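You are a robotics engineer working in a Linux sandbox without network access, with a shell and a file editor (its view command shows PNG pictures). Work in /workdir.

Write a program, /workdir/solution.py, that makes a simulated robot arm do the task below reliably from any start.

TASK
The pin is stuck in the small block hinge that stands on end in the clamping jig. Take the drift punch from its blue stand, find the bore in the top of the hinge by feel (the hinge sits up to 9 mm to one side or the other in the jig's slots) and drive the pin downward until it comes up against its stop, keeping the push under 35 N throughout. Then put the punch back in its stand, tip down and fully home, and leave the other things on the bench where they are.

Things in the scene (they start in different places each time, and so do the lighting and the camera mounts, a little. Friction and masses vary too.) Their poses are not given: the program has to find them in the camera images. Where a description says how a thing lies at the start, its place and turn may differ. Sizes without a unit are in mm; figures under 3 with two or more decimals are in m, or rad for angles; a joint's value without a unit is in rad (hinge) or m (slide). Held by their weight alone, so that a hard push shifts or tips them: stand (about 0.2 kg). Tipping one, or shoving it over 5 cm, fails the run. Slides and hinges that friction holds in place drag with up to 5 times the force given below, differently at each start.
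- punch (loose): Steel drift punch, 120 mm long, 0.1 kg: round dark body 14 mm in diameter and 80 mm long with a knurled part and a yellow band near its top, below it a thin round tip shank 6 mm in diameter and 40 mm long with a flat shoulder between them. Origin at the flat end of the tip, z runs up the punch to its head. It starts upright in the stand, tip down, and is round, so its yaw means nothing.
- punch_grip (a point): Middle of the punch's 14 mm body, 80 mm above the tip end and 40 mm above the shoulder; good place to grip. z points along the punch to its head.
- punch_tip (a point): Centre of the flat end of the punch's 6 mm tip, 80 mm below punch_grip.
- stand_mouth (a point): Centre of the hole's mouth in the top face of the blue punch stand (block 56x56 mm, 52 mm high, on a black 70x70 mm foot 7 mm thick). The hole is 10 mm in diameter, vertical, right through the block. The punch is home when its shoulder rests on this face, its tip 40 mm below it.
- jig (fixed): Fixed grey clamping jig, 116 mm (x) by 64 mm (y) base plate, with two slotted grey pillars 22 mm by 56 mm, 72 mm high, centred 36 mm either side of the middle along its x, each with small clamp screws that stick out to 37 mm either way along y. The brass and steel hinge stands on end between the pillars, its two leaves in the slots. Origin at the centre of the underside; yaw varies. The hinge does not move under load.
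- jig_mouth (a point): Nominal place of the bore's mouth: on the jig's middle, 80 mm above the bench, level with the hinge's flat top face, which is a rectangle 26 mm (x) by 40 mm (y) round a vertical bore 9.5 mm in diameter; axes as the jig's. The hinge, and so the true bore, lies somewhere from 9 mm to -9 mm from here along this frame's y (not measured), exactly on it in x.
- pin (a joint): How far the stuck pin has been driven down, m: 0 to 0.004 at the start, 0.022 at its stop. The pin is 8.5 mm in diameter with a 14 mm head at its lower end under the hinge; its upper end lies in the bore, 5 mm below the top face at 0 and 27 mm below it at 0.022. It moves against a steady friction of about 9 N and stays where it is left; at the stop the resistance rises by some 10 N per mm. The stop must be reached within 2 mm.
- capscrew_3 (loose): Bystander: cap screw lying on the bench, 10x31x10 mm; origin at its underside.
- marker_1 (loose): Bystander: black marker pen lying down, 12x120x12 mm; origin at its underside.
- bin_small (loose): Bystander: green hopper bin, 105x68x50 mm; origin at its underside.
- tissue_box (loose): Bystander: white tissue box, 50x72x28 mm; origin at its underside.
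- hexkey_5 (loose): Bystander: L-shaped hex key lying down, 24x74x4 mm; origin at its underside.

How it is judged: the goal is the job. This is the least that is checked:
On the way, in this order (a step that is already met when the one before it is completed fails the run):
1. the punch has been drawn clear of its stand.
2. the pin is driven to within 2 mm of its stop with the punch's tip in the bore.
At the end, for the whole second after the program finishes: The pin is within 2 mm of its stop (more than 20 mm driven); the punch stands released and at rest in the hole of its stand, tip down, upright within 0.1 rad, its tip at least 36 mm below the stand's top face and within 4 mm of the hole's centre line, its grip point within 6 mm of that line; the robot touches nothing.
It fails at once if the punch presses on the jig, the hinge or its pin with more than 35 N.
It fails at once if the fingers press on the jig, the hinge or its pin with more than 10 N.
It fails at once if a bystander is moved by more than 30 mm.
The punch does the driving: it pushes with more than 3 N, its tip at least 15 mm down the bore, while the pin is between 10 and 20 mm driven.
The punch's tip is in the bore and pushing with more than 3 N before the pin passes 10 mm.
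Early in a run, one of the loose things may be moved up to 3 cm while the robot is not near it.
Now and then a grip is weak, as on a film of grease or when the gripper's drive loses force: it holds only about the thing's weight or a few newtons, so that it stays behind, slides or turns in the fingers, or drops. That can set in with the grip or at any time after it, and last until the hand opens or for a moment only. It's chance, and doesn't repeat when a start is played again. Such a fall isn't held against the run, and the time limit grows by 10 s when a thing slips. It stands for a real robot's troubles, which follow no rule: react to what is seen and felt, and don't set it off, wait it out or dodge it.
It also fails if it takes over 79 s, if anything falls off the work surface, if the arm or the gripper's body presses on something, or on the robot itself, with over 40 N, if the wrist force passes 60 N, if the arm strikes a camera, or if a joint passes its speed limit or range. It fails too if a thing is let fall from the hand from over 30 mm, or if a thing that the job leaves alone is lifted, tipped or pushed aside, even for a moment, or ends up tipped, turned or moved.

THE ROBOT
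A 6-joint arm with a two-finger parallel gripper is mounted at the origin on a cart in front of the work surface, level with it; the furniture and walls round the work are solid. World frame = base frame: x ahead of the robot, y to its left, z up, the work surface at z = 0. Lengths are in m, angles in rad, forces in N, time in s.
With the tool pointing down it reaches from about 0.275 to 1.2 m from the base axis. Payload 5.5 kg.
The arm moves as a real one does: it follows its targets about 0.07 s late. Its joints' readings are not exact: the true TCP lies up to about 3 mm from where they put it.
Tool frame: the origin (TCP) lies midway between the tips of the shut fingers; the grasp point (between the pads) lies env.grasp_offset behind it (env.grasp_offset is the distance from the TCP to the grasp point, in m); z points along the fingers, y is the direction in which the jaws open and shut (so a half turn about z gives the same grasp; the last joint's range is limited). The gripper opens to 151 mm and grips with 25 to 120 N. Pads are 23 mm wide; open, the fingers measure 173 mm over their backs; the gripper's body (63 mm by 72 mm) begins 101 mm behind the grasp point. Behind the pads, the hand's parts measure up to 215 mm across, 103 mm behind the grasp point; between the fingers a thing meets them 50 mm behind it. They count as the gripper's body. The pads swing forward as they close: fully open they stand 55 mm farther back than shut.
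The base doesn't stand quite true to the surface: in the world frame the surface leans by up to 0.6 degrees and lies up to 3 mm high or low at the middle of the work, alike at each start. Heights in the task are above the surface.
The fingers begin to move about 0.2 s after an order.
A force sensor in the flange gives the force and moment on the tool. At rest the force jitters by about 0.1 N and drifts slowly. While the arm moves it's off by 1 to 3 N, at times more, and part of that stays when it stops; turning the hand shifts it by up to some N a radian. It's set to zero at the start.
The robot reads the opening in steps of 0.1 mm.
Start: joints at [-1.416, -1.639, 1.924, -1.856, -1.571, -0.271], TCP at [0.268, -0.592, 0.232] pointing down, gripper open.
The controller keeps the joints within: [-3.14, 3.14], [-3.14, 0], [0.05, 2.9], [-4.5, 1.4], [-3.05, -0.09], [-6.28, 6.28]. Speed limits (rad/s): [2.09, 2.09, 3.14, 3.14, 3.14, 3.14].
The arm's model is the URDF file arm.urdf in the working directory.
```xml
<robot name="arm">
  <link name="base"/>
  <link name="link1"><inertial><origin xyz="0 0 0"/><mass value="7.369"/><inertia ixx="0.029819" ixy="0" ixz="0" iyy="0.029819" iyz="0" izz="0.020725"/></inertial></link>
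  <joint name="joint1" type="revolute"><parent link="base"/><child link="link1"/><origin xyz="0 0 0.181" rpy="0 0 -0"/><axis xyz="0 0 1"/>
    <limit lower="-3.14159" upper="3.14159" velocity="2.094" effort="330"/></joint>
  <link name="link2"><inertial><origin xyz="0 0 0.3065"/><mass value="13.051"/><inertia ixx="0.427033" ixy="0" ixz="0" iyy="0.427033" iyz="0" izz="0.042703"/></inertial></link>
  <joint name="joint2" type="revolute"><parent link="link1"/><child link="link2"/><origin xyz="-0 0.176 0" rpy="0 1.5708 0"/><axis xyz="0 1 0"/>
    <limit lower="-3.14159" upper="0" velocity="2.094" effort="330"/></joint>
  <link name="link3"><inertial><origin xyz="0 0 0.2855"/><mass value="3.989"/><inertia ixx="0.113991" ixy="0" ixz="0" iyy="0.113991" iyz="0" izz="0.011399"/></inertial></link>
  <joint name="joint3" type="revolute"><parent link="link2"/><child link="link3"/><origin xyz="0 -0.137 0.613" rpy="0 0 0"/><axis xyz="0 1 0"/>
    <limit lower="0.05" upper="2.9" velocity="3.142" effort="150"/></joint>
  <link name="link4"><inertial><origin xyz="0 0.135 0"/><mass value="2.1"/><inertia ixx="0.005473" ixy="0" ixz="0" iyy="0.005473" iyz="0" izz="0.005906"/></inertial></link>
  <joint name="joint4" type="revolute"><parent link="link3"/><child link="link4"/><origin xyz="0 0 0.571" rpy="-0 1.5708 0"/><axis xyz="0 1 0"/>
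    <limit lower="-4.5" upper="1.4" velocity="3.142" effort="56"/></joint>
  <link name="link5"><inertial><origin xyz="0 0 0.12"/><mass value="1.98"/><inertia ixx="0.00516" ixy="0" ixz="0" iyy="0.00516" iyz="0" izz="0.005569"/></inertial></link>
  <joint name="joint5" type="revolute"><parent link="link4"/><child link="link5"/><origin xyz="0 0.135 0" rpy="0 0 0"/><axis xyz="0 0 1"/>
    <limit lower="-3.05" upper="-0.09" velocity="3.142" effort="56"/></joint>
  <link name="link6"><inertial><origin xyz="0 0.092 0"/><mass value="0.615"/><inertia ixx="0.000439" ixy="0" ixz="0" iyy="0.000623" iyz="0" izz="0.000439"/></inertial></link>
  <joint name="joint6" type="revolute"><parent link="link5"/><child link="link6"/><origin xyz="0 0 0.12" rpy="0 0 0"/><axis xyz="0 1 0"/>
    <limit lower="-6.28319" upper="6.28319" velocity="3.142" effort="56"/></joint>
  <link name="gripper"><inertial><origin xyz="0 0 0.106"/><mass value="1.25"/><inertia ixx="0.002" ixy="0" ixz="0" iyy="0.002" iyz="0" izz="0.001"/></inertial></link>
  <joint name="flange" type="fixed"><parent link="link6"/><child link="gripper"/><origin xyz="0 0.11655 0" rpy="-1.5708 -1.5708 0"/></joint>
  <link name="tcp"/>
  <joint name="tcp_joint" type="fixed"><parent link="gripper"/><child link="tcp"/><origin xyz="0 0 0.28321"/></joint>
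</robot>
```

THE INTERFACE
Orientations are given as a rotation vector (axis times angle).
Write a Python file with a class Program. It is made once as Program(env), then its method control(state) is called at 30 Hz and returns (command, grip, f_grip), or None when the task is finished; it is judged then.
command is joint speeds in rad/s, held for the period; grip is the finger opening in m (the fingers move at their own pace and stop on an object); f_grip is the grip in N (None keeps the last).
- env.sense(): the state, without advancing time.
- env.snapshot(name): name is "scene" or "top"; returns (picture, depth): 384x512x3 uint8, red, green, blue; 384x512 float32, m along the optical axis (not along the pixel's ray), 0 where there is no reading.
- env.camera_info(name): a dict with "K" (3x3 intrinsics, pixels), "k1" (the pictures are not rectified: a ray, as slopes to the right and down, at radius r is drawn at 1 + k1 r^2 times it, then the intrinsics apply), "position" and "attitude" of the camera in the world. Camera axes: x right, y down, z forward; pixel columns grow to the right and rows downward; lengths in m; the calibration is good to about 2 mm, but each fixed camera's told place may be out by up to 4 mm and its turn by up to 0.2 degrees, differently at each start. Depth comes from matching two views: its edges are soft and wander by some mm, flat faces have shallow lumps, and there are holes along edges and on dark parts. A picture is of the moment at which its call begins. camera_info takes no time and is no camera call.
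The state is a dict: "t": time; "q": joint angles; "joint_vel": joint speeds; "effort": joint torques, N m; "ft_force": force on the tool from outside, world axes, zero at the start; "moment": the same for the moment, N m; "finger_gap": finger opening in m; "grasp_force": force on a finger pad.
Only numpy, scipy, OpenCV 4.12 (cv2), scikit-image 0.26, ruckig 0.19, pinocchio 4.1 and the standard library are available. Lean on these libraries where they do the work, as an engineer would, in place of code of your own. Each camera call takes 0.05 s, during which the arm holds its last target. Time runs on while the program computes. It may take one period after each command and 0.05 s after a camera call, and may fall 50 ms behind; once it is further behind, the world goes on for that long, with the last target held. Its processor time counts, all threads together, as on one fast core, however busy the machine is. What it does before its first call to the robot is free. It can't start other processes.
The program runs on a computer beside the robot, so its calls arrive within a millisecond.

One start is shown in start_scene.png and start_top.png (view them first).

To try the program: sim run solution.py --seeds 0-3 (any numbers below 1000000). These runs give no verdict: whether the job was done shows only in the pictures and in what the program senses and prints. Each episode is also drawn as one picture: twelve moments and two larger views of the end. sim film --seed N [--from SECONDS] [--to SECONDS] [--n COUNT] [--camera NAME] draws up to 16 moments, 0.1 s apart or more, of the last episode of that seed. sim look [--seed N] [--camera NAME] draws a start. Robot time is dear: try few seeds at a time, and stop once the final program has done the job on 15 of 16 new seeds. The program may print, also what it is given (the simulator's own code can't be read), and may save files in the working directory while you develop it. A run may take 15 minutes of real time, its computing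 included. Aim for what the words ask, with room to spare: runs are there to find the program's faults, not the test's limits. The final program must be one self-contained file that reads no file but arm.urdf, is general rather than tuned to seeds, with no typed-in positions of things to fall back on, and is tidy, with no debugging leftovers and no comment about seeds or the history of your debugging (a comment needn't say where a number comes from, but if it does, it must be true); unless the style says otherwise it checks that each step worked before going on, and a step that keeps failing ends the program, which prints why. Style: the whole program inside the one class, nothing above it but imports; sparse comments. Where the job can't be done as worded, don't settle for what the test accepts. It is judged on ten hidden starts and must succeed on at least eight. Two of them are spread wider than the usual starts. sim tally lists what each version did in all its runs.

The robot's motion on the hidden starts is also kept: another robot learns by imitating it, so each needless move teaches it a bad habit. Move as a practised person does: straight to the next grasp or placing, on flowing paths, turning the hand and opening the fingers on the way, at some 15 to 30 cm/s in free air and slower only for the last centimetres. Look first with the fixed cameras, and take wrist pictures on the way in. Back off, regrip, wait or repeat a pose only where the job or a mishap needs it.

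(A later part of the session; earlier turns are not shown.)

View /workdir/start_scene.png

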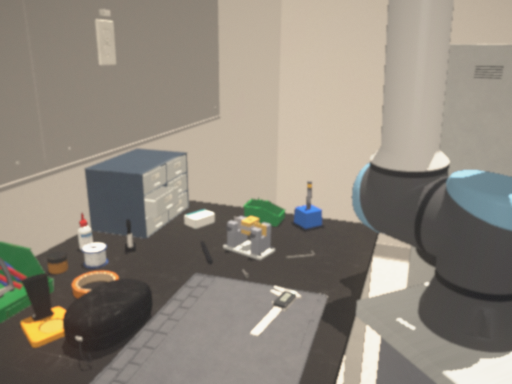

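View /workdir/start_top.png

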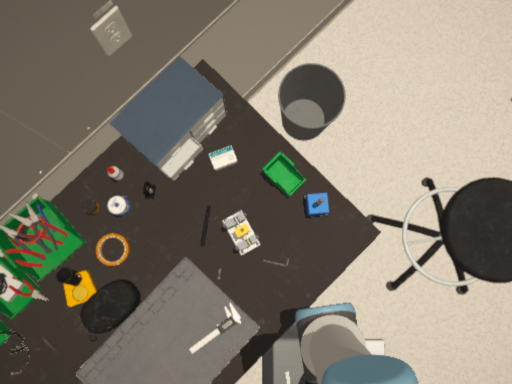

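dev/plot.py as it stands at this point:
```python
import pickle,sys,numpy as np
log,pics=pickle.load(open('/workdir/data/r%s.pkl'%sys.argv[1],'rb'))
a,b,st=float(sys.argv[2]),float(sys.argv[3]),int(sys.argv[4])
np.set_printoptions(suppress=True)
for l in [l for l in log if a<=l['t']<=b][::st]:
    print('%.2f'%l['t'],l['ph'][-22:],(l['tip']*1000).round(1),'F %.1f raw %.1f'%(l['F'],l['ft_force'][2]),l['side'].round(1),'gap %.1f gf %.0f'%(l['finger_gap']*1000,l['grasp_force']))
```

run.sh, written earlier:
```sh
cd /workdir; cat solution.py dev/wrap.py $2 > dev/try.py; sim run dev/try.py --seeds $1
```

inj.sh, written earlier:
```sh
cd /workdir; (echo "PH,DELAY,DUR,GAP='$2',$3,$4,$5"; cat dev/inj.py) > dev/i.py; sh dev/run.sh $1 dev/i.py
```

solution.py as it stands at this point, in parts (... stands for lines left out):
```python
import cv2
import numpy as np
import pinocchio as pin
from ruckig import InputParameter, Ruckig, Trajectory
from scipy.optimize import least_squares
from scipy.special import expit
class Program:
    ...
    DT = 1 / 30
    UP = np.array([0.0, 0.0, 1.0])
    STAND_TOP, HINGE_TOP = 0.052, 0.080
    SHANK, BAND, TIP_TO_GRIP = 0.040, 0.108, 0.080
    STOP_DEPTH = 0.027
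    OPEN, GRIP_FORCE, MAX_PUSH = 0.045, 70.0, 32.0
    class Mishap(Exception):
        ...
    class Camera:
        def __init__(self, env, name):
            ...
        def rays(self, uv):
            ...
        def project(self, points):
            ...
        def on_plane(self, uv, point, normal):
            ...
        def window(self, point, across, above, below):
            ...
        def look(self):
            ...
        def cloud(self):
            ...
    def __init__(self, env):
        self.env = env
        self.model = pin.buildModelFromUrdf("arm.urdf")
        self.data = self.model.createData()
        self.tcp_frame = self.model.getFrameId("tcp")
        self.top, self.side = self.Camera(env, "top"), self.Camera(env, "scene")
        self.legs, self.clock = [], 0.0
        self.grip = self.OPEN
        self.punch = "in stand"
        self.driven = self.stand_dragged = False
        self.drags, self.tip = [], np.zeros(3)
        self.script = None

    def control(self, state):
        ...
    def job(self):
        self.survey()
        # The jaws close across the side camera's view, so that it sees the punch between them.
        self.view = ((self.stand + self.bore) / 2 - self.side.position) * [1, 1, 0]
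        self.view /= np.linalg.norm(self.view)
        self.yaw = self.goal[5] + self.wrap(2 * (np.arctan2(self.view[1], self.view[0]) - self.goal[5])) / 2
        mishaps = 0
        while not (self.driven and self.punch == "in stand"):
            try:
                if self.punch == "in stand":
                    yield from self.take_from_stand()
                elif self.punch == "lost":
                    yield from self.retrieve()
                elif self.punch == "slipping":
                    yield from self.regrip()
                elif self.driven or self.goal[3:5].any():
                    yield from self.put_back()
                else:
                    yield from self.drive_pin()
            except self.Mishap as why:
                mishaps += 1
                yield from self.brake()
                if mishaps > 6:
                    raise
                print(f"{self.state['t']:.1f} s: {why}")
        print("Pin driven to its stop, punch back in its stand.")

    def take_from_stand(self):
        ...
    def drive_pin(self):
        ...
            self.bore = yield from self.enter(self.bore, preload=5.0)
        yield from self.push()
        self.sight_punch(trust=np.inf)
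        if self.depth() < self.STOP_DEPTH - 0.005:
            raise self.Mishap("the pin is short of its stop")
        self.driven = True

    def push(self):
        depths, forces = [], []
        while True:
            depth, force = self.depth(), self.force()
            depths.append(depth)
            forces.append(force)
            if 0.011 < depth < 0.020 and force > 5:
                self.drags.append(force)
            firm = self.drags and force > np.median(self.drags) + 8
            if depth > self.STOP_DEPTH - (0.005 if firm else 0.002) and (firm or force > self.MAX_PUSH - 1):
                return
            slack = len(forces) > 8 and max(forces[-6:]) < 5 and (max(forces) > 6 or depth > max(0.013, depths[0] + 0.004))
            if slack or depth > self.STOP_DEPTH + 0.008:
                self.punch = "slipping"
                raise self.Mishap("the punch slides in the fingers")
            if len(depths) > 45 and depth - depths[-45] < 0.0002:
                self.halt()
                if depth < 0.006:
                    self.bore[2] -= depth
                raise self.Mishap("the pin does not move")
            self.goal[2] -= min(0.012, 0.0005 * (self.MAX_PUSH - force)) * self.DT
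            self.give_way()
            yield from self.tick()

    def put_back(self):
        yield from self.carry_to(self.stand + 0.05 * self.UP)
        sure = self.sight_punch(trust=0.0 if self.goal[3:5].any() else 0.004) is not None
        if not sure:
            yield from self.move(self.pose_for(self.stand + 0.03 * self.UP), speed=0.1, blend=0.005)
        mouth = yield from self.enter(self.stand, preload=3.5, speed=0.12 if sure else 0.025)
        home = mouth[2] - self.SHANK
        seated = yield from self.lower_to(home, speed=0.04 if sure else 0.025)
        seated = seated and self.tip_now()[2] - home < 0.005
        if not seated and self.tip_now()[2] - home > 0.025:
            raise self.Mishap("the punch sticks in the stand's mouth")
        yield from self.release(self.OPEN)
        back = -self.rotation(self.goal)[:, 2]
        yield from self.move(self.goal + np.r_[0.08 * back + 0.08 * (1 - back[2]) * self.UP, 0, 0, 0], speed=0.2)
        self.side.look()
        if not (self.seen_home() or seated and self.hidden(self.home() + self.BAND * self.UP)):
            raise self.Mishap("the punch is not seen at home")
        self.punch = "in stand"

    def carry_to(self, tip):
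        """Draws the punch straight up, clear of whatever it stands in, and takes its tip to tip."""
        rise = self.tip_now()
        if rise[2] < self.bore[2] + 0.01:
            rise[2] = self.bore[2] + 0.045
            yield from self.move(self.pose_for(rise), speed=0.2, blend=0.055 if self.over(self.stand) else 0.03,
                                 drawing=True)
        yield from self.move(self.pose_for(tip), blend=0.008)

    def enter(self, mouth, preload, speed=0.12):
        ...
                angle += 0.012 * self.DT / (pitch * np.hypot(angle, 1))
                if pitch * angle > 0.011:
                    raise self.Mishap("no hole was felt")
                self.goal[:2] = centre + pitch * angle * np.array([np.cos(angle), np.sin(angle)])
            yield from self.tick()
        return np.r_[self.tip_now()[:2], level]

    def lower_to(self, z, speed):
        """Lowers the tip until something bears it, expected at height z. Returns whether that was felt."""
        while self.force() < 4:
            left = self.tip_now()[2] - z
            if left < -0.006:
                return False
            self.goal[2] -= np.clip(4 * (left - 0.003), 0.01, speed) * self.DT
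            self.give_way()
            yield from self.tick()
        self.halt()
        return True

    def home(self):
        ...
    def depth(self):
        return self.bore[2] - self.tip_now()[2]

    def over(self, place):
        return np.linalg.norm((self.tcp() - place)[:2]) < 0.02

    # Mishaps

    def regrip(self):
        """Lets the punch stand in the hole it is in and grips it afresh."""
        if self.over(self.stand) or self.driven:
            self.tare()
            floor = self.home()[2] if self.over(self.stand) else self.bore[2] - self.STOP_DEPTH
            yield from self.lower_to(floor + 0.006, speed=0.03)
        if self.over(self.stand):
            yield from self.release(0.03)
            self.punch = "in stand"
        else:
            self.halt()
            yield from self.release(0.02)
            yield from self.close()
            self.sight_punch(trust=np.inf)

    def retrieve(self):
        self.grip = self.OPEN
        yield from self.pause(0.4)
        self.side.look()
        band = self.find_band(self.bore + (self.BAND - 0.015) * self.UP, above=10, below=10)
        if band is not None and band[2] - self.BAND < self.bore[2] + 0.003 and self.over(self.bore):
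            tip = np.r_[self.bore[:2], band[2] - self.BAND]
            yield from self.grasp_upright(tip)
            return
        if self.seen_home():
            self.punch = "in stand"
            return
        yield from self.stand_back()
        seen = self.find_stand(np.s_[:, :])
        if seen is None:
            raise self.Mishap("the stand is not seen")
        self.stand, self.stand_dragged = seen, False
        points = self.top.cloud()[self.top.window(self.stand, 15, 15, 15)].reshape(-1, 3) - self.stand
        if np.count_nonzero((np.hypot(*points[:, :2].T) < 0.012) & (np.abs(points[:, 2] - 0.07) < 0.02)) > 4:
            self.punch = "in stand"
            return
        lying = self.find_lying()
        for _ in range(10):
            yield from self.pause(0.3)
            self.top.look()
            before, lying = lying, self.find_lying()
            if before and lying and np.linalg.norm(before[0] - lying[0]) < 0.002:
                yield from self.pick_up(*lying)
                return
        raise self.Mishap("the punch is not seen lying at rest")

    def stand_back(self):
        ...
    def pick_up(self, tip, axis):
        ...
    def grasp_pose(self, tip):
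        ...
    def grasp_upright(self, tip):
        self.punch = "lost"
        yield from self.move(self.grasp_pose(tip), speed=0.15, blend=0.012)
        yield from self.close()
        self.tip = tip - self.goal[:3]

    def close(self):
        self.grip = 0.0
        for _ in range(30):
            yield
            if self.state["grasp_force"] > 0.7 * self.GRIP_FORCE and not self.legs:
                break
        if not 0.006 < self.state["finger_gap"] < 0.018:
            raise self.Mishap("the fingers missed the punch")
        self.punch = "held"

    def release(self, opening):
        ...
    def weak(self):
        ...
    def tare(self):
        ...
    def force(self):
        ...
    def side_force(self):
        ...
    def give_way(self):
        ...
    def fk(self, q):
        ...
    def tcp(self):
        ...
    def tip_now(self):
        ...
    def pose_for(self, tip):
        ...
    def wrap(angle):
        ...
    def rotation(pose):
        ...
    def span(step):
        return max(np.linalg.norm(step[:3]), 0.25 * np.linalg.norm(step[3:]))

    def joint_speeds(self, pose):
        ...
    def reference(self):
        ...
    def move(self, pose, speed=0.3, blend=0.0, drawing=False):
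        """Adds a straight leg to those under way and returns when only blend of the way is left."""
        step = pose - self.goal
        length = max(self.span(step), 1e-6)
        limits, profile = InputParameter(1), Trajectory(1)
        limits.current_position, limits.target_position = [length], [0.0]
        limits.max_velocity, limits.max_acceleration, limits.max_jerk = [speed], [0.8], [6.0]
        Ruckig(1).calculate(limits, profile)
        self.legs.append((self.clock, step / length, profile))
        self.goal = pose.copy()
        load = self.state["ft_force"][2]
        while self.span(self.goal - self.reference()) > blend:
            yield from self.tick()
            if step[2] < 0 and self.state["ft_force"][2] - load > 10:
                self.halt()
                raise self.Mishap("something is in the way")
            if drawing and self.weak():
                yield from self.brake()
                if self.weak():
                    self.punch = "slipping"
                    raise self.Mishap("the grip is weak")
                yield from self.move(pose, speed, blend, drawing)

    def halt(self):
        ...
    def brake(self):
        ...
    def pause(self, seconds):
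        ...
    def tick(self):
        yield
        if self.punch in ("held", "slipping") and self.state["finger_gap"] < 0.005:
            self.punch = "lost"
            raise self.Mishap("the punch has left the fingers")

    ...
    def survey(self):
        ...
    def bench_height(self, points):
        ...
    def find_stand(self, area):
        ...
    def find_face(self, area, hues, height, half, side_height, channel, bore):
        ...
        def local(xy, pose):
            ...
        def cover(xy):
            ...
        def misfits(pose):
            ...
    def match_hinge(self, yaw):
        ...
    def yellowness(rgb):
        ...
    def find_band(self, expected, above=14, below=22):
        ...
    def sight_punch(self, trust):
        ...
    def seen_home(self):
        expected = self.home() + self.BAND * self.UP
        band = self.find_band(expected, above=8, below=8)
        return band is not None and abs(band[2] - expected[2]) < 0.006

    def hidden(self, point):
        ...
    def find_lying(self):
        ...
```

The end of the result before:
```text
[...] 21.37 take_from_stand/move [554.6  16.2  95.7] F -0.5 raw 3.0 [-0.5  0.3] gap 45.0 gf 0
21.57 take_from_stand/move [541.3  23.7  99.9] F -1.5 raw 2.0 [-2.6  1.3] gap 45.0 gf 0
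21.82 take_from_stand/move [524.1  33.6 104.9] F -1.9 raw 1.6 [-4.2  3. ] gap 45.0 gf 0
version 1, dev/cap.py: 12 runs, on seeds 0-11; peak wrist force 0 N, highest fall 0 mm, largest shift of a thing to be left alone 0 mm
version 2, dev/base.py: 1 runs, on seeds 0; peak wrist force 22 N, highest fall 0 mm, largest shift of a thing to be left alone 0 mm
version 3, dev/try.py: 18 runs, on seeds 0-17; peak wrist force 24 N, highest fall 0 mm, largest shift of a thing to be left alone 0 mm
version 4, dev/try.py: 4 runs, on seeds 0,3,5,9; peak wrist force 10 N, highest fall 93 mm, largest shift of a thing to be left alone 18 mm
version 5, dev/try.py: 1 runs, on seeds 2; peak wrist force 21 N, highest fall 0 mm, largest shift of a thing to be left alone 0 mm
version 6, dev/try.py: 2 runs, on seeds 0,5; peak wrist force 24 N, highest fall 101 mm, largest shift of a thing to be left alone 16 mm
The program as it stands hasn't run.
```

```bash
cd /workdir; python - <<'E'
s=open('solution.py').read()
def rep(a,b):
    global s
    assert s.count(a)==1,a
    s=s.replace(a,b)
rep('0.006 < self.state["finger_gap"]','0.002 < self.state["finger_gap"]')
rep('self.state["finger_gap"] < 0.005','self.state["finger_gap"] < 0.002')
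rep('''            if step[2] < 0 and self.state["ft_force"][2] - load > 10:
''','''            load += 0.1 * (self.state["ft_force"][2] - load)
            if step[2] < 0 and self.state["ft_force"][2] - load > 9:
''')
open('solution.py','w').write(s)
import pickle,numpy as np
log,_=pickle.load(open('data/r85907.pkl','rb'))
print([(round(l['t'],2),l['ph'],l['joint_vel'].round(1)) for l in log if abs(l['joint_vel']).max()>1.8][::4])
E
f(){ echo "=== $*"; sh dev/inj.sh "$@" | grep -v -e drawn -e ' run$' -e printed; }
f 2 drive_pin/carry_to 0.1 99 0.01395; f 4 push/push 0.7 99 0.01395; f 6 put_back/carry_to 0.02 99 0.01395; f 8 put_back/lower_to 0.02 99 0.01395;  f 11 drive_pin/enter 1.1 99 0.01385
```

```text
[(9.27, 'retrieve/pick_up/move', array([ 1.4, -0.2,  0.4, -0.4, -0.8,  1.9])), (9.4, 'retrieve/pick_up/move', array([ 1.5,  0.1,  0.2, -0.3, -0.9,  1.9])), (9.53, 'retrieve/pick_up/move', array([ 1.5,  0.3,  0.1, -0.1, -0.9,  2. ])), (9.67, 'retrieve/pick_up/move', array([ 1.4,  0.6, -0. ,  0.2, -0.8,  2.2])), (9.8, 'retrieve/pick_up/move', array([ 1.3,  0.7, -0.2,  0.4, -0.7,  2.2])), (9.93, 'retrieve/pick_up/move', array([ 1.1,  0.8, -0.3,  0.6, -0.5,  2. ]))]
=== 2 drive_pin/carry_to 0.1 99 0.01395
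seed 2: ran (20.45 s)
  peaks (forces smoothed over 0.04 s; joint_speed as a share of its limit): {'wrist_N': 21.63, 'joint_speed': 0.34}
      stand 0.0 [436.4 -21.5  55.9]
      stand 2.2 [436.4 -21.5  55.9]
      INJECT 3.8
    4.5 s: the grip is weak
      sight 9.2 [ 1.2  3.2 -0. ]
      enter 9.2 +1.5s [607. 307.  82.] moved [0. 0. 0.]
      push 2.4s med 12.1 end 20.5 depth 26.1 side 3.3
      sight 13.1 [ 0.  0. -0.]
      sight 15.1 [-0. -0. -0.]
      enter 15.1 +1.5s [437. -19.  56.] moved [0. 0. 0.]
    Pin driven to its stop, punch back in its stand.
    /workdir/data/r27251.pkl
=== 4 push/push 0.7 99 0.01395
seed 4: ran (18.97 s)
  peaks (forces smoothed over 0.04 s; joint_speed as a share of its limit): {'wrist_N': 22.97, 'joint_speed': 0.32}
      stand 0.0 [474.7 -38.3  51.1]
      stand 2.2 [474.8 -38.4  51.1]
      sight 5.4 [-0.2 -0.4 -0. ]
      enter 5.4 +1.5s [547. 243.  77.] moved [0. 0. 0.]
      INJECT 7.6
    10.0 s: the punch slides in the fingers
      sight 10.6 [-0.  -0.  22.9]
      push 1.6s med 12.4 end 21.4 depth 28.2 side 3.3
      sight 12.2 [-0. -0. -0.]
      sight 14.0 [-0. -0.  0.]
      enter 14.0 +1.5s [475. -39.  51.] moved [0. 0. 0.]
    Pin driven to its stop, punch back in its stand.
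    /workdir/data/r65593.pkl
=== 6 put_back/carry_to 0.02 99 0.01395
seed 6: ran (19.33 s)
  peaks (forces smoothed over 0.04 s; joint_speed as a share of its limit): {'wrist_N': 24.12, 'joint_speed': 0.34}
      stand 0.0 [459.4   1.4  54.5]
      stand 2.3 [459.4   1.4  54.5]
      sight 5.2 [ 1.2  1.9 -0. ]
      enter 5.2 +1.5s [440. 199.  81.] moved [0.1 0.1 0.4]
      push 2.6s med 12.5 end 23.5 depth 27.3 side 3.5
      sight 9.4 [ 0.  0. -0.]
      INJECT 9.4
    10.2 s: the grip is weak
      sight 12.2 [ 0.   0.  -3.4]
      sight 13.7 [-0. -0.  0.]
      enter 13.7 +1.6s [460.   2.  54.] moved [0. 0. 0.]
    Pin driven to its stop, punch back in its stand.
    /workdir/data/r30949.pkl
=== 8 put_back/lower_to 0.02 99 0.01395
seed 8: ran (16.48 s)
  peaks (forces smoothed over 0.04 s; joint_speed as a share of its limit): {'wrist_N': 23.05, 'joint_speed': 0.33}
      stand 0.0 [497.   73.6  55. ]
      stand 2.6 [496.9  73.6  55. ]
      sight 5.3 [-0.1 -0.2 -0. ]
      enter 5.3 +1.5s [461. 203.  83.] moved [0. 0. 0.]
      push 2.5s med 12.0 end 21.1 depth 27.4 side 3.7
      sight 9.2 [ 0.  0. -0.]
      sight 10.5 [-0. -0. -0.]
      enter 10.5 +1.6s [497.  74.  55.] moved [0. 0. 0.]
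      INJECT 12.0
    Pin driven to its stop, punch back in its stand.
    /workdir/data/r30207.pkl
=== 11 drive_pin/enter 1.1 99 0.01385
seed 11: ran (17.17 s)
  peaks (forces smoothed over 0.04 s; joint_speed as a share of its limit): {'wrist_N': 24.13, 'joint_speed': 0.36}
      stand 0.0 [450.4  73.3  53.2]
      stand 2.5 [450.5  73.3  53.2]
      sight 5.2 [-1.3 -2.3 -0. ]
      INJECT 6.4
      enter 5.2 +1.5s [484. 195.  80.] moved [0. 0. 0.]
    7.8 s: the punch slides in the fingers
      sight 8.4 [0.  0.  4.8]
      push 2.0s med 12.0 end 22.4 depth 28.2 side 2.8
      sight 10.4 [-0. -0.  0.]
      sight 11.7 [-0. -0.  0.]
      enter 11.7 +1.6s [450.  72.  53.] moved [0. 0. 0.]
    Pin driven to its stop, punch back in its stand.
    /workdir/data/r68495.pkl
```

```bash
cd /workdir; python dev/plot.py 65593 7.5 12.3 3; echo; python dev/plot.py 27251 3.6 7.6 3;echo; python dev/plot.py 30949 9.3 12.4 3
```

```text
7.50 drive_pin/push/push [546.9 242.8  68.5] F 12.3 raw 10.9 [-2.2 -0.8] gap 10.4 gf 72
7.60 drive_pin/push/push [546.9 242.8  67.5] F 12.3 raw 10.8 [-1.9 -0.7] gap 10.4 gf 72
7.70 drive_pin/push/push [546.8 242.9  66.6] F 12.0 raw 10.6 [-1.7 -0.7] gap 10.4 gf 72
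7.80 drive_pin/push/push [546.8 242.9  65.6] F 11.9 raw 10.5 [-1.5 -0.6] gap 10.4 gf 72
7.90 drive_pin/push/push [546.5 242.9  64.3] F 5.1 raw 3.6 [0.5 0.7] gap 14.0 gf 2
8.00 drive_pin/push/push [546.4 242.9  63. ] F 5.8 raw 4.3 [0.6 0.9] gap 14.0 gf 2
8.10 drive_pin/push/push [546.4 242.9  61.8] F 5.7 raw 4.2 [0.6 0.9] gap 14.0 gf 2
8.20 drive_pin/push/push [546.4 242.9  60.6] F 5.6 raw 4.2 [0.6 1. ] gap 14.0 gf 2
8.30 drive_pin/push/push [546.4 242.9  59.4] F 6.2 raw 4.8 [0.5 1. ] gap 14.0 gf 2
8.40 drive_pin/push/push [546.4 243.   58.2] F 6.0 raw 4.5 [0.6 1. ] gap 14.0 gf 2
8.50 drive_pin/push/push [546.4 243.   57. ] F 5.9 raw 4.5 [0.6 1. ] gap 14.0 gf 2
8.60 drive_pin/push/push [546.4 243.   55.8] F 5.6 raw 4.1 [0.6 0.9] gap 14.0 gf 2
8.70 drive_pin/push/push [546.4 243.   54.6] F 5.8 raw 4.3 [0.6 0.9] gap 14.0 gf 2
8.80 drive_pin/push/push [546.4 243.   53.4] F 6.1 raw 4.6 [0.6 0.9] gap 14.0 gf 2
8.90 drive_pin/push/push [546.4 243.   52.2] F 6.2 raw 4.8 [0.6 0.9] gap 14.0 gf 2
9.00 drive_pin/push/push [546.4 243.1  51. ] F 5.8 raw 4.4 [0.6 1. ] gap 14.0 gf 2
9.10 drive_pin/push/push [546.4 243.1  49.8] F 6.5 raw 5.0 [0.6 1. ] gap 14.0 gf 2
9.20 drive_pin/push/push [546.4 243.1  48.6] F 6.6 raw 5.2 [0.6 1. ] gap 14.0 gf 2
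9.30 drive_pin/push/push [546.4 243.1  47.4] F 6.1 raw 4.6 [0.6 1. ] gap 14.0 gf 2
9.40 drive_pin/push/push [546.4 243.1  46.2] F 6.1 raw 4.6 [0.6 1.1] gap 14.0 gf 2
9.50 drive_pin/push/push [546.4 243.1  44.9] F 6.1 raw 4.6 [0.6 1. ] gap 14.0 gf 2
9.60 drive_pin/push/push [546.4 243.2  43.7] F 5.9 raw 4.5 [0.5 1. ] gap 14.0 gf 2
9.70 drive_pin/push/push [546.4 243.2  42.5] F 5.9 raw 4.5 [0.6 0.9] gap 14.0 gf 2
9.80 brake [546.4 243.2  41.3] F 5.6 raw 4.1 [0.6 0.9] gap 14.0 gf 2
9.90 brake/pause [546.3 243.2  40.6] F 5.4 raw 4.0 [0.5 0.9] gap 14.0 gf 2
10.00 regrip/release [546.4 243.2  40.5] F 5.7 raw 4.3 [0.5 0.8] gap 14.0 gf 2
10.10 regrip/release [546.5 243.2  40.7] F 2.3 raw 0.9 [0.3 0.4] gap 14.0 gf 1
10.20 regrip/release [546.5 243.2  40.7] F 2.9 raw 1.4 [0.2 0.4] gap 14.0 gf 1
10.30 regrip/close [546.4 243.2  40.5] F 1.7 raw 0.3 [-0.  0.] gap 20.0 gf 0
10.40 regrip/close [546.4 243.2  40.5] F 2.0 raw 0.5 [ 0. -0.] gap 20.0 gf 0
10.50 regrip/close [546.4 243.2  40.5] F 1.6 raw 0.2 [1.  1.3] gap 16.2 gf 1
10.65 drive_pin/push/push [546.8 243.3  63.8] F 6.4 raw 5.0 [-0.6  0.7] gap 10.5 gf 70
10.75 drive_pin/push/push [547.  243.3  63.3] F 11.9 raw 10.5 [-3.2 -0.7] gap 10.5 gf 71
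10.85 drive_pin/push/push [546.9 243.3  62.3] F 12.2 raw 10.8 [-2.6 -0.4] gap 10.5 gf 71
10.95 drive_pin/push/push [546.8 243.3  61.4] F 12.5 raw 11.1 [-2.1 -0.3] gap 10.5 gf 71
11.05 drive_pin/push/push [546.8 243.3  60.4] F 12.7 raw 11.2 [-1.8 -0.2] gap 10.5 gf 71
11.15 drive_pin/push/push [546.8 243.3  59.5] F 12.6 raw 11.1 [-1.5 -0.2] gap 10.5 gf 71
11.25 drive_pin/push/push [546.7 243.3  58.5] F 12.5 raw 11.0 [-1.4 -0.1] gap 10.5 gf 71
11.35 drive_pin/push/push [546.7 243.3  57.6] F 12.4 raw 10.9 [-1.2 -0.2] gap 10.5 gf 71
11.45 drive_pin/push/push [546.7 243.3  56.6] F 12.6 raw 11.2 [-1.1 -0.1] gap 10.5 gf 71
11.55 drive_pin/push/push [546.7 243.3  55.7] F 12.5 raw 11.0 [-1.  -0.1] gap 10.5 gf 71
11.65 drive_pin/push/push [546.7 243.3  54.7] F 12.2 raw 10.8 [-0.9 -0.2] gap 10.5 gf 71
11.75 drive_pin/push/push [546.7 243.3  53.7] F 12.4 raw 10.9 [-0.8 -0.2] gap 10.5 gf 71
11.85 drive_pin/push/push [546.7 243.3  52.7] F 12.8 raw 11.3 [-0.8 -0.2] gap 10.5 gf 71
11.95 drive_pin/push/push [546.6 243.3  51.7] F 12.7 raw 11.2 [-0.8 -0.2] gap 10.5 gf 71
12.05 drive_pin/push/push [546.6 243.3  50.8] F 12.6 raw 11.2 [-0.8 -0.3] gap 10.5 gf 71
12.15 drive_pin/push/push [546.6 243.3  49.8] F 12.4 raw 11.0 [-0.8 -0.3] gap 10.5 gf 71
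12.25 put_back/carry_to/move [546.8 243.3  49. ] F 21.4 raw 19.9 [-3.7 -1.8] gap 10.5 gf 72

3.62 nd/grasp_upright/close [436.4 -21.5  77.8] F 0.7 raw 0.7 [0.1 0.2] gap 14.7 gf 0
3.72 rive_pin/carry_to/move [436.8 -21.8  16.3] F 6.2 raw 6.2 [-1.7 -0.8] gap 10.5 gf 70
3.82 rive_pin/carry_to/move [436.3 -21.5  17.2] F -2.0 raw -2.0 [-0.1 -0.7] gap 10.4 gf 70
3.92 rive_pin/carry_to/move [436.  -21.4  23.8] F -2.7 raw -2.7 [-0.1 -0.6] gap 10.4 gf 70
4.02 in/carry_to/move/brake [436.  -21.4  38.3] F -2.8 raw -2.8 [-0.3 -0.4] gap 13.9 gf 2
4.12 in/carry_to/move/brake [436.7 -21.7  52.9] F 1.4 raw 1.4 [-0.2 -0.3] gap 13.9 gf 1
4.22 ry_to/move/brake/pause [436.9 -21.8  57.1] F -0.4 raw -0.4 [-0.  -0.2] gap 13.9 gf 0
4.32 brake [436.6 -21.6  56.9] F -1.0 raw -1.0 [-0.2 -0.3] gap 13.9 gf 1
4.42 brake/pause [436.4 -21.6  56.7] F -0.7 raw -0.7 [-0.2 -0.3] gap 13.9 gf 1
4.52 regrip/lower_to [436.4 -21.6  56.6] F 0.0 raw -1.0 [-0.  0.] gap 13.9 gf 1
4.62 regrip/lower_to [436.5 -21.6  55.6] F 0.8 raw -0.1 [-0.1 -0. ] gap 13.9 gf 1
4.72 regrip/lower_to [436.4 -21.6  52.6] F 0.6 raw -0.3 [-0.1 -0.1] gap 13.9 gf 1
4.82 regrip/lower_to [436.4 -21.6  49.6] F 0.1 raw -0.9 [-0.1 -0.1] gap 13.9 gf 1
4.92 regrip/lower_to [436.4 -21.6  46.6] F 0.0 raw -0.9 [-0.1 -0.1] gap 13.9 gf 1
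5.02 regrip/lower_to [436.4 -21.6  43.6] F -0.3 raw -1.3 [-0.1 -0.1] gap 13.9 gf 1
5.12 regrip/lower_to [436.4 -21.6  40.6] F -0.2 raw -1.1 [-0.1 -0.2] gap 13.9 gf 1
5.22 regrip/lower_to [436.4 -21.6  37.6] F -0.0 raw -1.0 [-0.1 -0.2] gap 14.0 gf 1
5.32 regrip/lower_to [436.4 -21.6  34.6] F -0.2 raw -1.1 [-0.1 -0.2] gap 14.0 gf 1
5.42 regrip/lower_to [436.4 -21.6  31.6] F 0.6 raw -0.3 [-0.1 -0.2] gap 14.0 gf 1
5.52 regrip/lower_to [436.4 -21.6  28.7] F 0.4 raw -0.5 [-0.1 -0.2] gap 14.0 gf 1
5.62 regrip/lower_to [436.4 -21.5  26.8] F 0.3 raw -0.6 [-0.1 -0.3] gap 14.0 gf 1
5.72 regrip/lower_to [436.4 -21.6  25.7] F 0.6 raw -0.3 [-0.2 -0.3] gap 14.0 gf 1
5.82 regrip/lower_to [436.4 -21.6  24.7] F 0.5 raw -0.5 [-0.1 -0.3] gap 14.0 gf 1
5.92 regrip/lower_to [436.4 -21.6  23.7] F 0.7 raw -0.3 [-0.2 -0.3] gap 14.0 gf 1
6.02 regrip/lower_to [436.4 -21.6  22.7] F 0.4 raw -0.5 [-0.1 -0.3] gap 14.0 gf 1
6.12 regrip/lower_to [436.4 -21.6  21.7] F 0.4 raw -0.6 [-0.2 -0.3] gap 14.0 gf 1
6.22 regrip/lower_to [436.4 -21.6  20.7] F 0.4 raw -0.6 [-0.2 -0.3] gap 14.0 gf 1
6.32 regrip/lower_to [436.4 -21.6  19.7] F 0.2 raw -0.8 [-0.2 -0.3] gap 14.0 gf 1
6.42 regrip/lower_to [436.4 -21.6  18.7] F 0.1 raw -0.8 [-0.2 -0.3] gap 14.0 gf 1
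6.52 regrip/lower_to [436.4 -21.6  17.7] F 0.1 raw -0.9 [-0.2 -0.3] gap 14.0 gf 1
6.62 regrip/release [436.5 -21.7  17.3] F 2.3 raw 1.4 [-0.2 -0.2] gap 14.0 gf 1
6.72 regrip/release [436.4 -21.6  17.4] F -0.1 raw -1.0 [-0.1 -0.2] gap 14.0 gf 1
6.82 nd/grasp_upright/close [436.4 -21.6  17.4] F 1.2 raw 0.3 [0.1 0.3] gap 23.0 gf 0
6.92 nd/grasp_upright/close [436.5 -21.6  17.3] F 1.6 raw 0.6 [0.1 0.3] gap 30.0 gf 0
7.02 nd/grasp_upright/close [436.5 -21.5  16.3] F 1.3 raw 0.4 [0.1 0.3] gap 30.0 gf 0
7.12 nd/grasp_upright/close [436.4 -21.5  15.8] F 1.2 raw 0.2 [0.2 0.3] gap 15.7 gf 0
7.22 rive_pin/carry_to/move [436.8 -21.8  16.3] F 7.4 raw 6.4 [-1.8 -0.6] gap 10.5 gf 70
7.32 rive_pin/carry_to/move [436.3 -21.5  17.2] F -1.6 raw -2.6 [-0.1 -0.5] gap 10.4 gf 70
7.42 rive_pin/carry_to/move [436.  -21.3  23.8] F -2.4 raw -3.3 [ 0.  -0.3] gap 10.4 gf 70
7.52 rive_pin/carry_to/move [436.  -21.3  38.4] F -2.0 raw -2.9 [0.1 0.1] gap 10.4 gf 70

9.30 drive_pin/push/push [440.4 198.5  55. ] F 12.5 raw 11.3 [-0.7 -0.9] gap 10.4 gf 72
9.40 put_back/carry_to/move [440.8 198.5  54.4] F 23.5 raw 22.2 [-4.  -2.1] gap 10.4 gf 73
9.55 put_back/carry_to/move [440.9 198.4  54.4] F 21.2 raw 20.0 [-4.2 -1.7] gap 10.4 gf 73
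9.65 put_back/carry_to/move [439.8 198.4  55.9] F -3.0 raw -4.2 [ 4.  -0.6] gap 10.4 gf 70
9.75 ck/carry_to/move/brake [439.4 198.4  64.2] F 0.2 raw -1.0 [-0.1 -0. ] gap 13.9 gf 0
9.85 ry_to/move/brake/pause [440.  198.5  71.5] F 1.3 raw 0.1 [-0. -0.] gap 13.9 gf 0
9.95 brake [440.  198.5  72.6] F 0.6 raw -0.7 [0.1 0. ] gap 13.9 gf 0
10.05 brake [439.9 198.5  72.5] F 2.1 raw 0.8 [0.1 0.2] gap 13.9 gf 1
10.15 brake/pause [439.9 198.5  72.5] F 2.1 raw 0.9 [0.1 0.2] gap 13.9 gf 1
10.25 regrip/lower_to [439.9 198.5  72.5] F 0.3 raw 1.4 [-0.1 -0. ] gap 13.9 gf 1
10.35 regrip/lower_to [440.  198.5  70.5] F 0.1 raw 1.1 [-0.2 -0.1] gap 13.9 gf 1
10.45 regrip/lower_to [439.9 198.5  67.6] F 0.4 raw 1.4 [-0.1 -0.1] gap 13.9 gf 1
10.55 regrip/lower_to [439.9 198.5  65.6] F 0.8 raw 1.8 [-0.1  0. ] gap 13.9 gf 1
10.65 regrip/lower_to [439.9 198.5  64.5] F 0.9 raw 2.0 [-0.1 -0. ] gap 13.9 gf 1
10.75 regrip/lower_to [439.9 198.5  63.5] F 0.9 raw 2.0 [-0.2 -0. ] gap 13.9 gf 1
10.85 regrip/lower_to [439.9 198.5  62.6] F 1.1 raw 2.2 [-0.1 -0. ] gap 13.9 gf 1
10.95 regrip/lower_to [439.9 198.5  61.6] F 0.8 raw 1.8 [-0.1 -0. ] gap 13.9 gf 1
11.05 regrip/lower_to [439.9 198.5  60.6] F 0.9 raw 2.0 [-0.1 -0. ] gap 13.9 gf 1
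11.15 regrip/lower_to [439.9 198.5  59.6] F 0.6 raw 1.7 [-0.1  0. ] gap 13.9 gf 1
11.25 regrip/lower_to [439.9 198.5  58.6] F 0.8 raw 1.9 [-0.1  0. ] gap 13.9 gf 1
11.35 regrip/lower_to [439.9 198.5  57.6] F 1.0 raw 2.1 [-0.1 -0. ] gap 13.9 gf 1
11.45 regrip/lower_to [439.9 198.5  56.6] F 0.9 raw 2.0 [-0.1 -0. ] gap 13.9 gf 1
11.55 regrip/lower_to [439.9 198.5  55.6] F 1.1 raw 2.2 [-0.1  0. ] gap 13.9 gf 1
11.65 regrip/release [439.9 198.5  54.6] F 0.8 raw 1.9 [-0.1  0. ] gap 13.9 gf 1
11.75 regrip/release [439.9 198.5  54.4] F -1.0 raw 0.1 [-0.1 -0.2] gap 13.9 gf 0
11.85 regrip/release [439.9 198.5  54.5] F -1.2 raw -0.1 [-0.1 -0.2] gap 13.9 gf 0
11.95 regrip/close [439.9 198.5  54.6] F -0.7 raw 0.4 [-0.2 -0.2] gap 20.0 gf 0
12.05 regrip/close [439.9 198.5  54.6] F -0.5 raw 0.5 [-0.2 -0.2] gap 20.0 gf 0
12.15 regrip/close [439.9 198.5  54.6] F -0.6 raw 0.5 [-0.1 -0.2] gap 16.2 gf 0
12.30 put_back/carry_to/move [440.3 198.5  51.6] F 5.3 raw 6.4 [-1.3  0.2] gap 10.5 gf 70
12.40 put_back/carry_to/move [440.1 198.5  51.9] F -2.1 raw -1.1 [-0.  -0.3] gap 10.4 gf 70
```

```bash
cd /workdir; cat > dev/ed.py <<'E'
s=open('/workdir/solution.py').read()
def between(a,b,new):
    global s
    i=s.index(a); j=s.index(b,i) if b else len(s)
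    s=s[:i]+new+s[j:]
def rep(a,b):
    global s
    assert s.count(a)==1,a
    s=s.replace(a,b)
def save(): open('/workdir/solution.py','w').write(s)
E
cat > dev/e2.py <<'E'
exec(open('dev/ed.py').read())
rep('''        mishaps = 0
''','')
rep("                mishaps += 1","                self.mishaps += 1")
rep("if mishaps > 6","if self.mishaps > 6")
rep("self.drags, self.tip = [], np.zeros(3)","self.drags, self.tip, self.mishaps = [], np.zeros(3), 0")
rep('elif self.punch == "lost":','elif self.punch in ("lost", "missed"):')
between("    def push(","    def put_back",'''    def push(self):
        depths, borne = [], max(self.depth(), 0.009)
        while True:
            depth, force = self.depth(), self.force()
            depths.append(depth)
            if force > 7.5:
                borne = depth
                if 0.011 < depth < 0.020:
                    self.drags.append(force)
            firm = force > (np.median(self.drags) if self.drags else 9) + 8
            if depth > self.STOP_DEPTH - 0.005 and firm and self.drags:
                return
            if depth > self.STOP_DEPTH - 0.002 and force > self.MAX_PUSH - 1:
                return
            if self.weak() or depth > min(borne + 0.004, self.STOP_DEPTH + 0.006):
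                shift, borne = self.sight_punch(trust=np.inf), depth
                if self.weak() or shift is None or shift[2] > 0:
                    self.punch, self.floor = "slipping", self.tip_now()[2]
                    raise self.Mishap("the punch slides in the fingers")
                if depth > self.STOP_DEPTH + 0.006:
                    raise self.Mishap("no stop was felt")
            if len(depths) > 45 and depth - depths[-45] < 0.0002:
                self.halt()
                if depth < 0.006:
                    self.bore[2] -= depth
                raise self.Mishap("the pin does not move")
            self.goal[2] -= min(0.012, 0.0005 * (self.MAX_PUSH - force)) * self.DT
            self.give_way()
            yield from self.tick()

''')
rep('''            firm = force > (np.median(self.drags) if self.drags else 9) + 8
            if depth > self.STOP_DEPTH - 0.005 and firm and self.drags:
''','''            if depth > self.STOP_DEPTH - 0.005 and self.drags and force > np.median(self.drags) + 8:
''')
rep('''            rise[2] = self.bore[2] + 0.045
''','''            self.floor, rise[2] = rise[2], self.bore[2] + 0.045
''')
rep("def lower_to(self, z, speed):","def lower_to(self, z, speed, beyond=0.006):")
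rep("left < -0.006","left < -beyond")
between("    def regrip","        yield from self.stand_back()",'''    def regrip(self):
        """Lets the punch stand where it last stood and grips it afresh."""
        self.tare()
        yield from self.lower_to(self.floor, speed=0.03, beyond=0.0)
        self.halt()
        yield from self.release(0.024 if self.mishaps == 1 else 0.036)
        yield from self.close()
        self.tip[2] = self.floor - self.tcp()[2]

    def retrieve(self):
        self.grip = self.OPEN
        yield from self.pause(0.3)
        self.side.look()
        band = self.find_band(self.bore + (self.BAND - 0.015) * self.UP, above=10, below=10)
        if band is not None and band[2] - self.BAND < self.bore[2] + 0.003:
            yield from self.grasp_upright(np.r_[self.bore[:2], band[2] - self.BAND])
            return
        if self.punch == "lost" and self.seen_home():
            self.punch = "in stand"
            return
''')
rep('''        self.punch = "lost"
        yield from self.move(self.grasp_pose(tip), speed=0.15, blend=0.012)
''','''        self.punch = "missed"
        if np.linalg.norm((self.goal[:3] - tip)[:2]) > 0.004:
            yield from self.move(self.grasp_pose(tip + 0.07 * self.UP), blend=0.004)
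        yield from self.move(self.grasp_pose(tip), speed=0.15, blend=0.012)
''')
rep("abs(band[2] - expected[2]) < 0.006","abs(band[2] - expected[2]) < 0.006 and np.linalg.norm(band - expected) < 0.015")
rep("0.25 * np.linalg.norm(step[3:])","0.35 * np.linalg.norm(step[3:])")
save()
E
python dev/e2.py
cat > dev/off.py <<'E'
_W = Program
class Program(_W):
    def enter(s,m,*a,**k):
        s.tip=s.tip+ (np.array([.004,-.003,0]) if not s.driven else np.array([-.008,.001,0]))
        return (yield from super().enter(m,*a,**k))
E
f(){ echo "=== $*"; sh dev/inj.sh "$@" | grep -v -e drawn -e ' run$' -e printed; }
f 4 push/push 0.7 99 0.01395; f 2 drive_pin/carry_to 0.1 99 0.01395;  f 6 put_back/carry_to 0.25 0.3 0.0145; f 3,9 put_back/carry_to 0.6 0.3 0.0145; sh dev/run.sh 7,13 dev/off.py
```

```text
=== 4 push/push 0.7 99 0.01395
seed 4: ran (17.42 s)
  peaks (forces smoothed over 0.04 s; joint_speed as a share of its limit): {'wrist_N': 26.69, 'joint_speed': 0.32}
      stand 0.0 [474.7 -38.3  51.1]
      stand 2.2 [474.8 -38.4  51.1]
      sight 5.4 [-0.2 -0.4 -0. ]
      enter 5.4 +1.5s [547. 243.  77.] moved [0. 0. 0.]
      INJECT 7.6
      sight 7.8 [-0. -0. -0.]
    8.2 s: the punch slides in the fingers
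      sight 9.2 [ 0.  0. -0.]
      sight 9.6 [ 0.  0. -0.]
      sight 10.0 [ 0.  0. -0.]
      push 1.4s med 6.9 end 20.2 depth 26.8 side 4.0
      sight 10.3 [ 0.  0. -0.]
      sight 12.1 [-0. -0. -0.]
      enter 12.1 +1.5s [475. -39.  51.] moved [0. 0. 0.]
    Pin driven to its stop, punch back in its stand.
    /workdir/data/r65593.pkl
=== 2 drive_pin/carry_to 0.1 99 0.01395
seed 2: ran (22.85 s)
  peaks (forces smoothed over 0.04 s; joint_speed as a share of its limit): {'wrist_N': 22.48, 'joint_speed': 0.34}
      stand 0.0 [436.4 -21.5  55.9]
      stand 2.2 [436.4 -21.5  55.9]
      INJECT 3.8
    4.5 s: the grip is weak
    7.5 s: the grip is weak
      sight 11.6 [ 1.4  3.7 -0. ]
      enter 11.6 +1.5s [607. 307.  82.] moved [0. 0. 0.]
      push 2.4s med 11.8 end 22.5 depth 26.3 side 3.2
      sight 15.5 [ 0.  0. -0.]
      sight 17.5 [-0. -0. -0.]
      enter 17.5 +1.6s [437. -19.  56.] moved [0. 0. 0.]
    Pin driven to its stop, punch back in its stand.
    /workdir/data/r27251.pkl
=== 6 put_back/carry_to 0.25 0.3 0.0145
seed 6: ran (20.93 s)
  peaks (forces smoothed over 0.04 s; joint_speed as a share of its limit): {'wrist_N': 22.58, 'joint_speed': 0.34}
      stand 0.0 [459.4   1.4  54.5]
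      stand 2.3 [459.4   1.4  54.5]
    4.5 s: the grip is weak
      sight 7.7 [ 1.1  1.8 -0. ]
      enter 7.7 +1.5s [440. 199.  81.] moved [0. 0. 0.]
      push 2.4s med 12.0 end 21.6 depth 26.7 side 3.6
      sight 11.5 [ 0.  0. -0.]
      INJECT 11.8
    12.7 s: the punch has left the fingers
      sight 16.0 [0. 0. 0.]
      enter 16.0 +1.6s [460.   2.  54.] moved [0. 0. 0.]
    Pin driven to its stop, punch back in its stand.
    /workdir/data/r30949.pkl
=== 3,9 put_back/carry_to 0.6 0.3 0.0145
seed 3: ran (29.76 s, 0.06 s of it while the program computed)
  peaks (forces smoothed over 0.04 s; joint_speed as a share of its limit): {'wrist_N': 21.81, 'joint_speed': 0.32}
      stand 0.0 [509.1  33.6  53.1]
      stand 2.4 [509.3  34.3  53.1]
      sight 5.5 [-0.5 -1.1 -0. ]
      enter 5.5 +1.5s [540. 262.  79.] moved [0. 0. 0.]
      push 2.3s med 11.4 end 19.7 depth 26.1 side 3.7
      sight 9.3 [ 0.  0. -0.]
      INJECT 9.9
    10.8 s: the punch has left the fingers
      stand 12.8 [509.2  33.1  53.1]
      lying 12.8 (array([584.8, 179.6,   7.5]), array([-0.05, -1.  ,  0.  ]))
      lying 13.2 (array([584.8, 179.6,   7.5]), array([-0.05, -1.  ,  0.  ]))
      sight 22.8 [-2.5 -3.7 -8.8]
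      enter 22.8 +2.8s [509.  33.  53.] moved [-2.9  1.7  0.2]
    Pin driven to its stop, punch back in its stand.
    /workdir/data/r96635.pkl
seed 9: ran (20.62 s)
  peaks (forces smoothed over 0.04 s; joint_speed as a share of its limit): {'wrist_N': 23.0, 'joint_speed': 0.37}
      stand 0.0 [440.8  72.7  52.7]
      stand 2.5 [440.9  72.8  52.7]
      sight 5.6 [ 2.   4.6 -0. ]
      enter 5.6 +1.5s [558. 293.  79.] moved [0. 0. 0.]
      push 2.4s med 12.3 end 22.7 depth 26.0 side 4.1
      sight 9.5 [ 0.  0. -0.]
      INJECT 10.1
    11.0 s: the punch has left the fingers
      stand 13.0 [441.3  70.7  52.7]
      lying 13.0 (array([357.2, 120.9,   7.4]), array([ 1.  , -0.09,  0.  ]))
      lying 13.4 (array([357.2, 120.9,   7.4]), array([ 1.  , -0.09,  0.  ]))
    13.7 s: the punch lies where the fingers do not fit
      stand 14.4 [441.3  70.7  52.7]
      lying 14.4 (array([357.2, 120.9,   7.4]), array([ 1.  , -0.09,  0.  ]))
      lying 14.7 (array([356.9, 119.4,   7.4]), array([ 1.  , -0.07,  0.  ]))
    15.1 s: the punch lies where the fingers do not fit
      stand 15.5 [441.3  70.7  52.7]
      lying 15.5 (array([357.2, 120.9,   7.4]), array([ 1.  , -0.09,  0.  ]))
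      lying 15.8 (array([357.2, 120.9,   7.4]), array([ 1.  , -0.09,  0.  ]))
    16.1 s: the punch lies where the fingers do not fit
      stand 16.6 [441.3  70.7  52.7]
      lying 16.6 (array([356.9, 119.4,   7.4]), array([ 1.  , -0.07,  0.  ]))
      lying 16.9 (array([357.2, 119.6,   7.4]), array([ 1.  , -0.07,  0.  ]))
    17.2 s: the punch lies where the fingers do not fit
      stand 17.6 [441.3  70.7  52.7]
      lying 17.6 (array([356.9, 119.4,   7.4]), array([ 1.  , -0.07,  0.  ]))
      lying 17.9 (array([356.9, 119.4,   7.4]), array([ 1.  , -0.07,  0.  ]))
    18.3 s: the punch lies where the fingers do not fit
      stand 18.6 [441.3  70.6  52.7]
      lying 18.6 (array([357.2, 120.9,   7.4]), array([ 1.  , -0.09,  0.  ]))
      lying 19.0 (array([356.9, 119.4,   7.4]), array([ 1.  , -0.07,  0.  ]))
    Gave up: the punch lies where the fingers do not fit
    /workdir/data/r38013.pkl
seed 7: ran (20.33 s, 0.05 s of it while the program computed)
  peaks (forces smoothed over 0.04 s; joint_speed as a share of its limit): {'wrist_N': 22.63, 'joint_speed': 0.38}
  printed:
      stand 0.0 [434.4 107.7  55.7]
      stand 2.6 [434.6 107.8  55.7]
      sight 5.4 [ 1.1  2.3 -0. ]
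      enter 5.4 +3.8s [523. 238.  83.] moved [ 3.6 -2.8  0.7]
      push 2.5s med 11.2 end 21.2 depth 27.4 side 3.4
      sight 11.6 [ 0.   0.  -3.6]
      sight 12.9 [-0. -0.  0.]
      enter 12.9 +3.5s [435. 109.  56.] moved [-3.8 -0.5 -3.2]
    Pin driven to its stop, punch back in its stand.
    /workdir/data/r43951.pkl
seed 13: ran (23.55 s)
  peaks (forces smoothed over 0.04 s; joint_speed as a share of its limit): {'wrist_N': 23.01, 'joint_speed': 0.31}
  printed:
      stand 0.0 [539.3  65.5  56.2]
      stand 2.6 [538.8  65.8  56.2]
      sight 5.8 [ 1.1  3.  -0. ]
      enter 5.8 +3.8s [562. 342.  83.] moved [ 3.9 -2.2  1. ]
      push 2.6s med 11.7 end 21.3 depth 27.5 side 4.0
      sight 12.1 [ 0.  0. -0.]
      sight 13.8 [-2.1 -3.4 -0. ]
      enter 13.8 +5.9s [540.  67.  56.] moved [-5.  -4.1  0.4]
    Pin driven to its stop, punch back in its stand.
    /workdir/data/r12610.pkl
seed 7 drawn, picture: /workdir/pics/film_50_7.png
seed 13 drawn, picture: /workdir/pics/film_50_13.png
2 run
```

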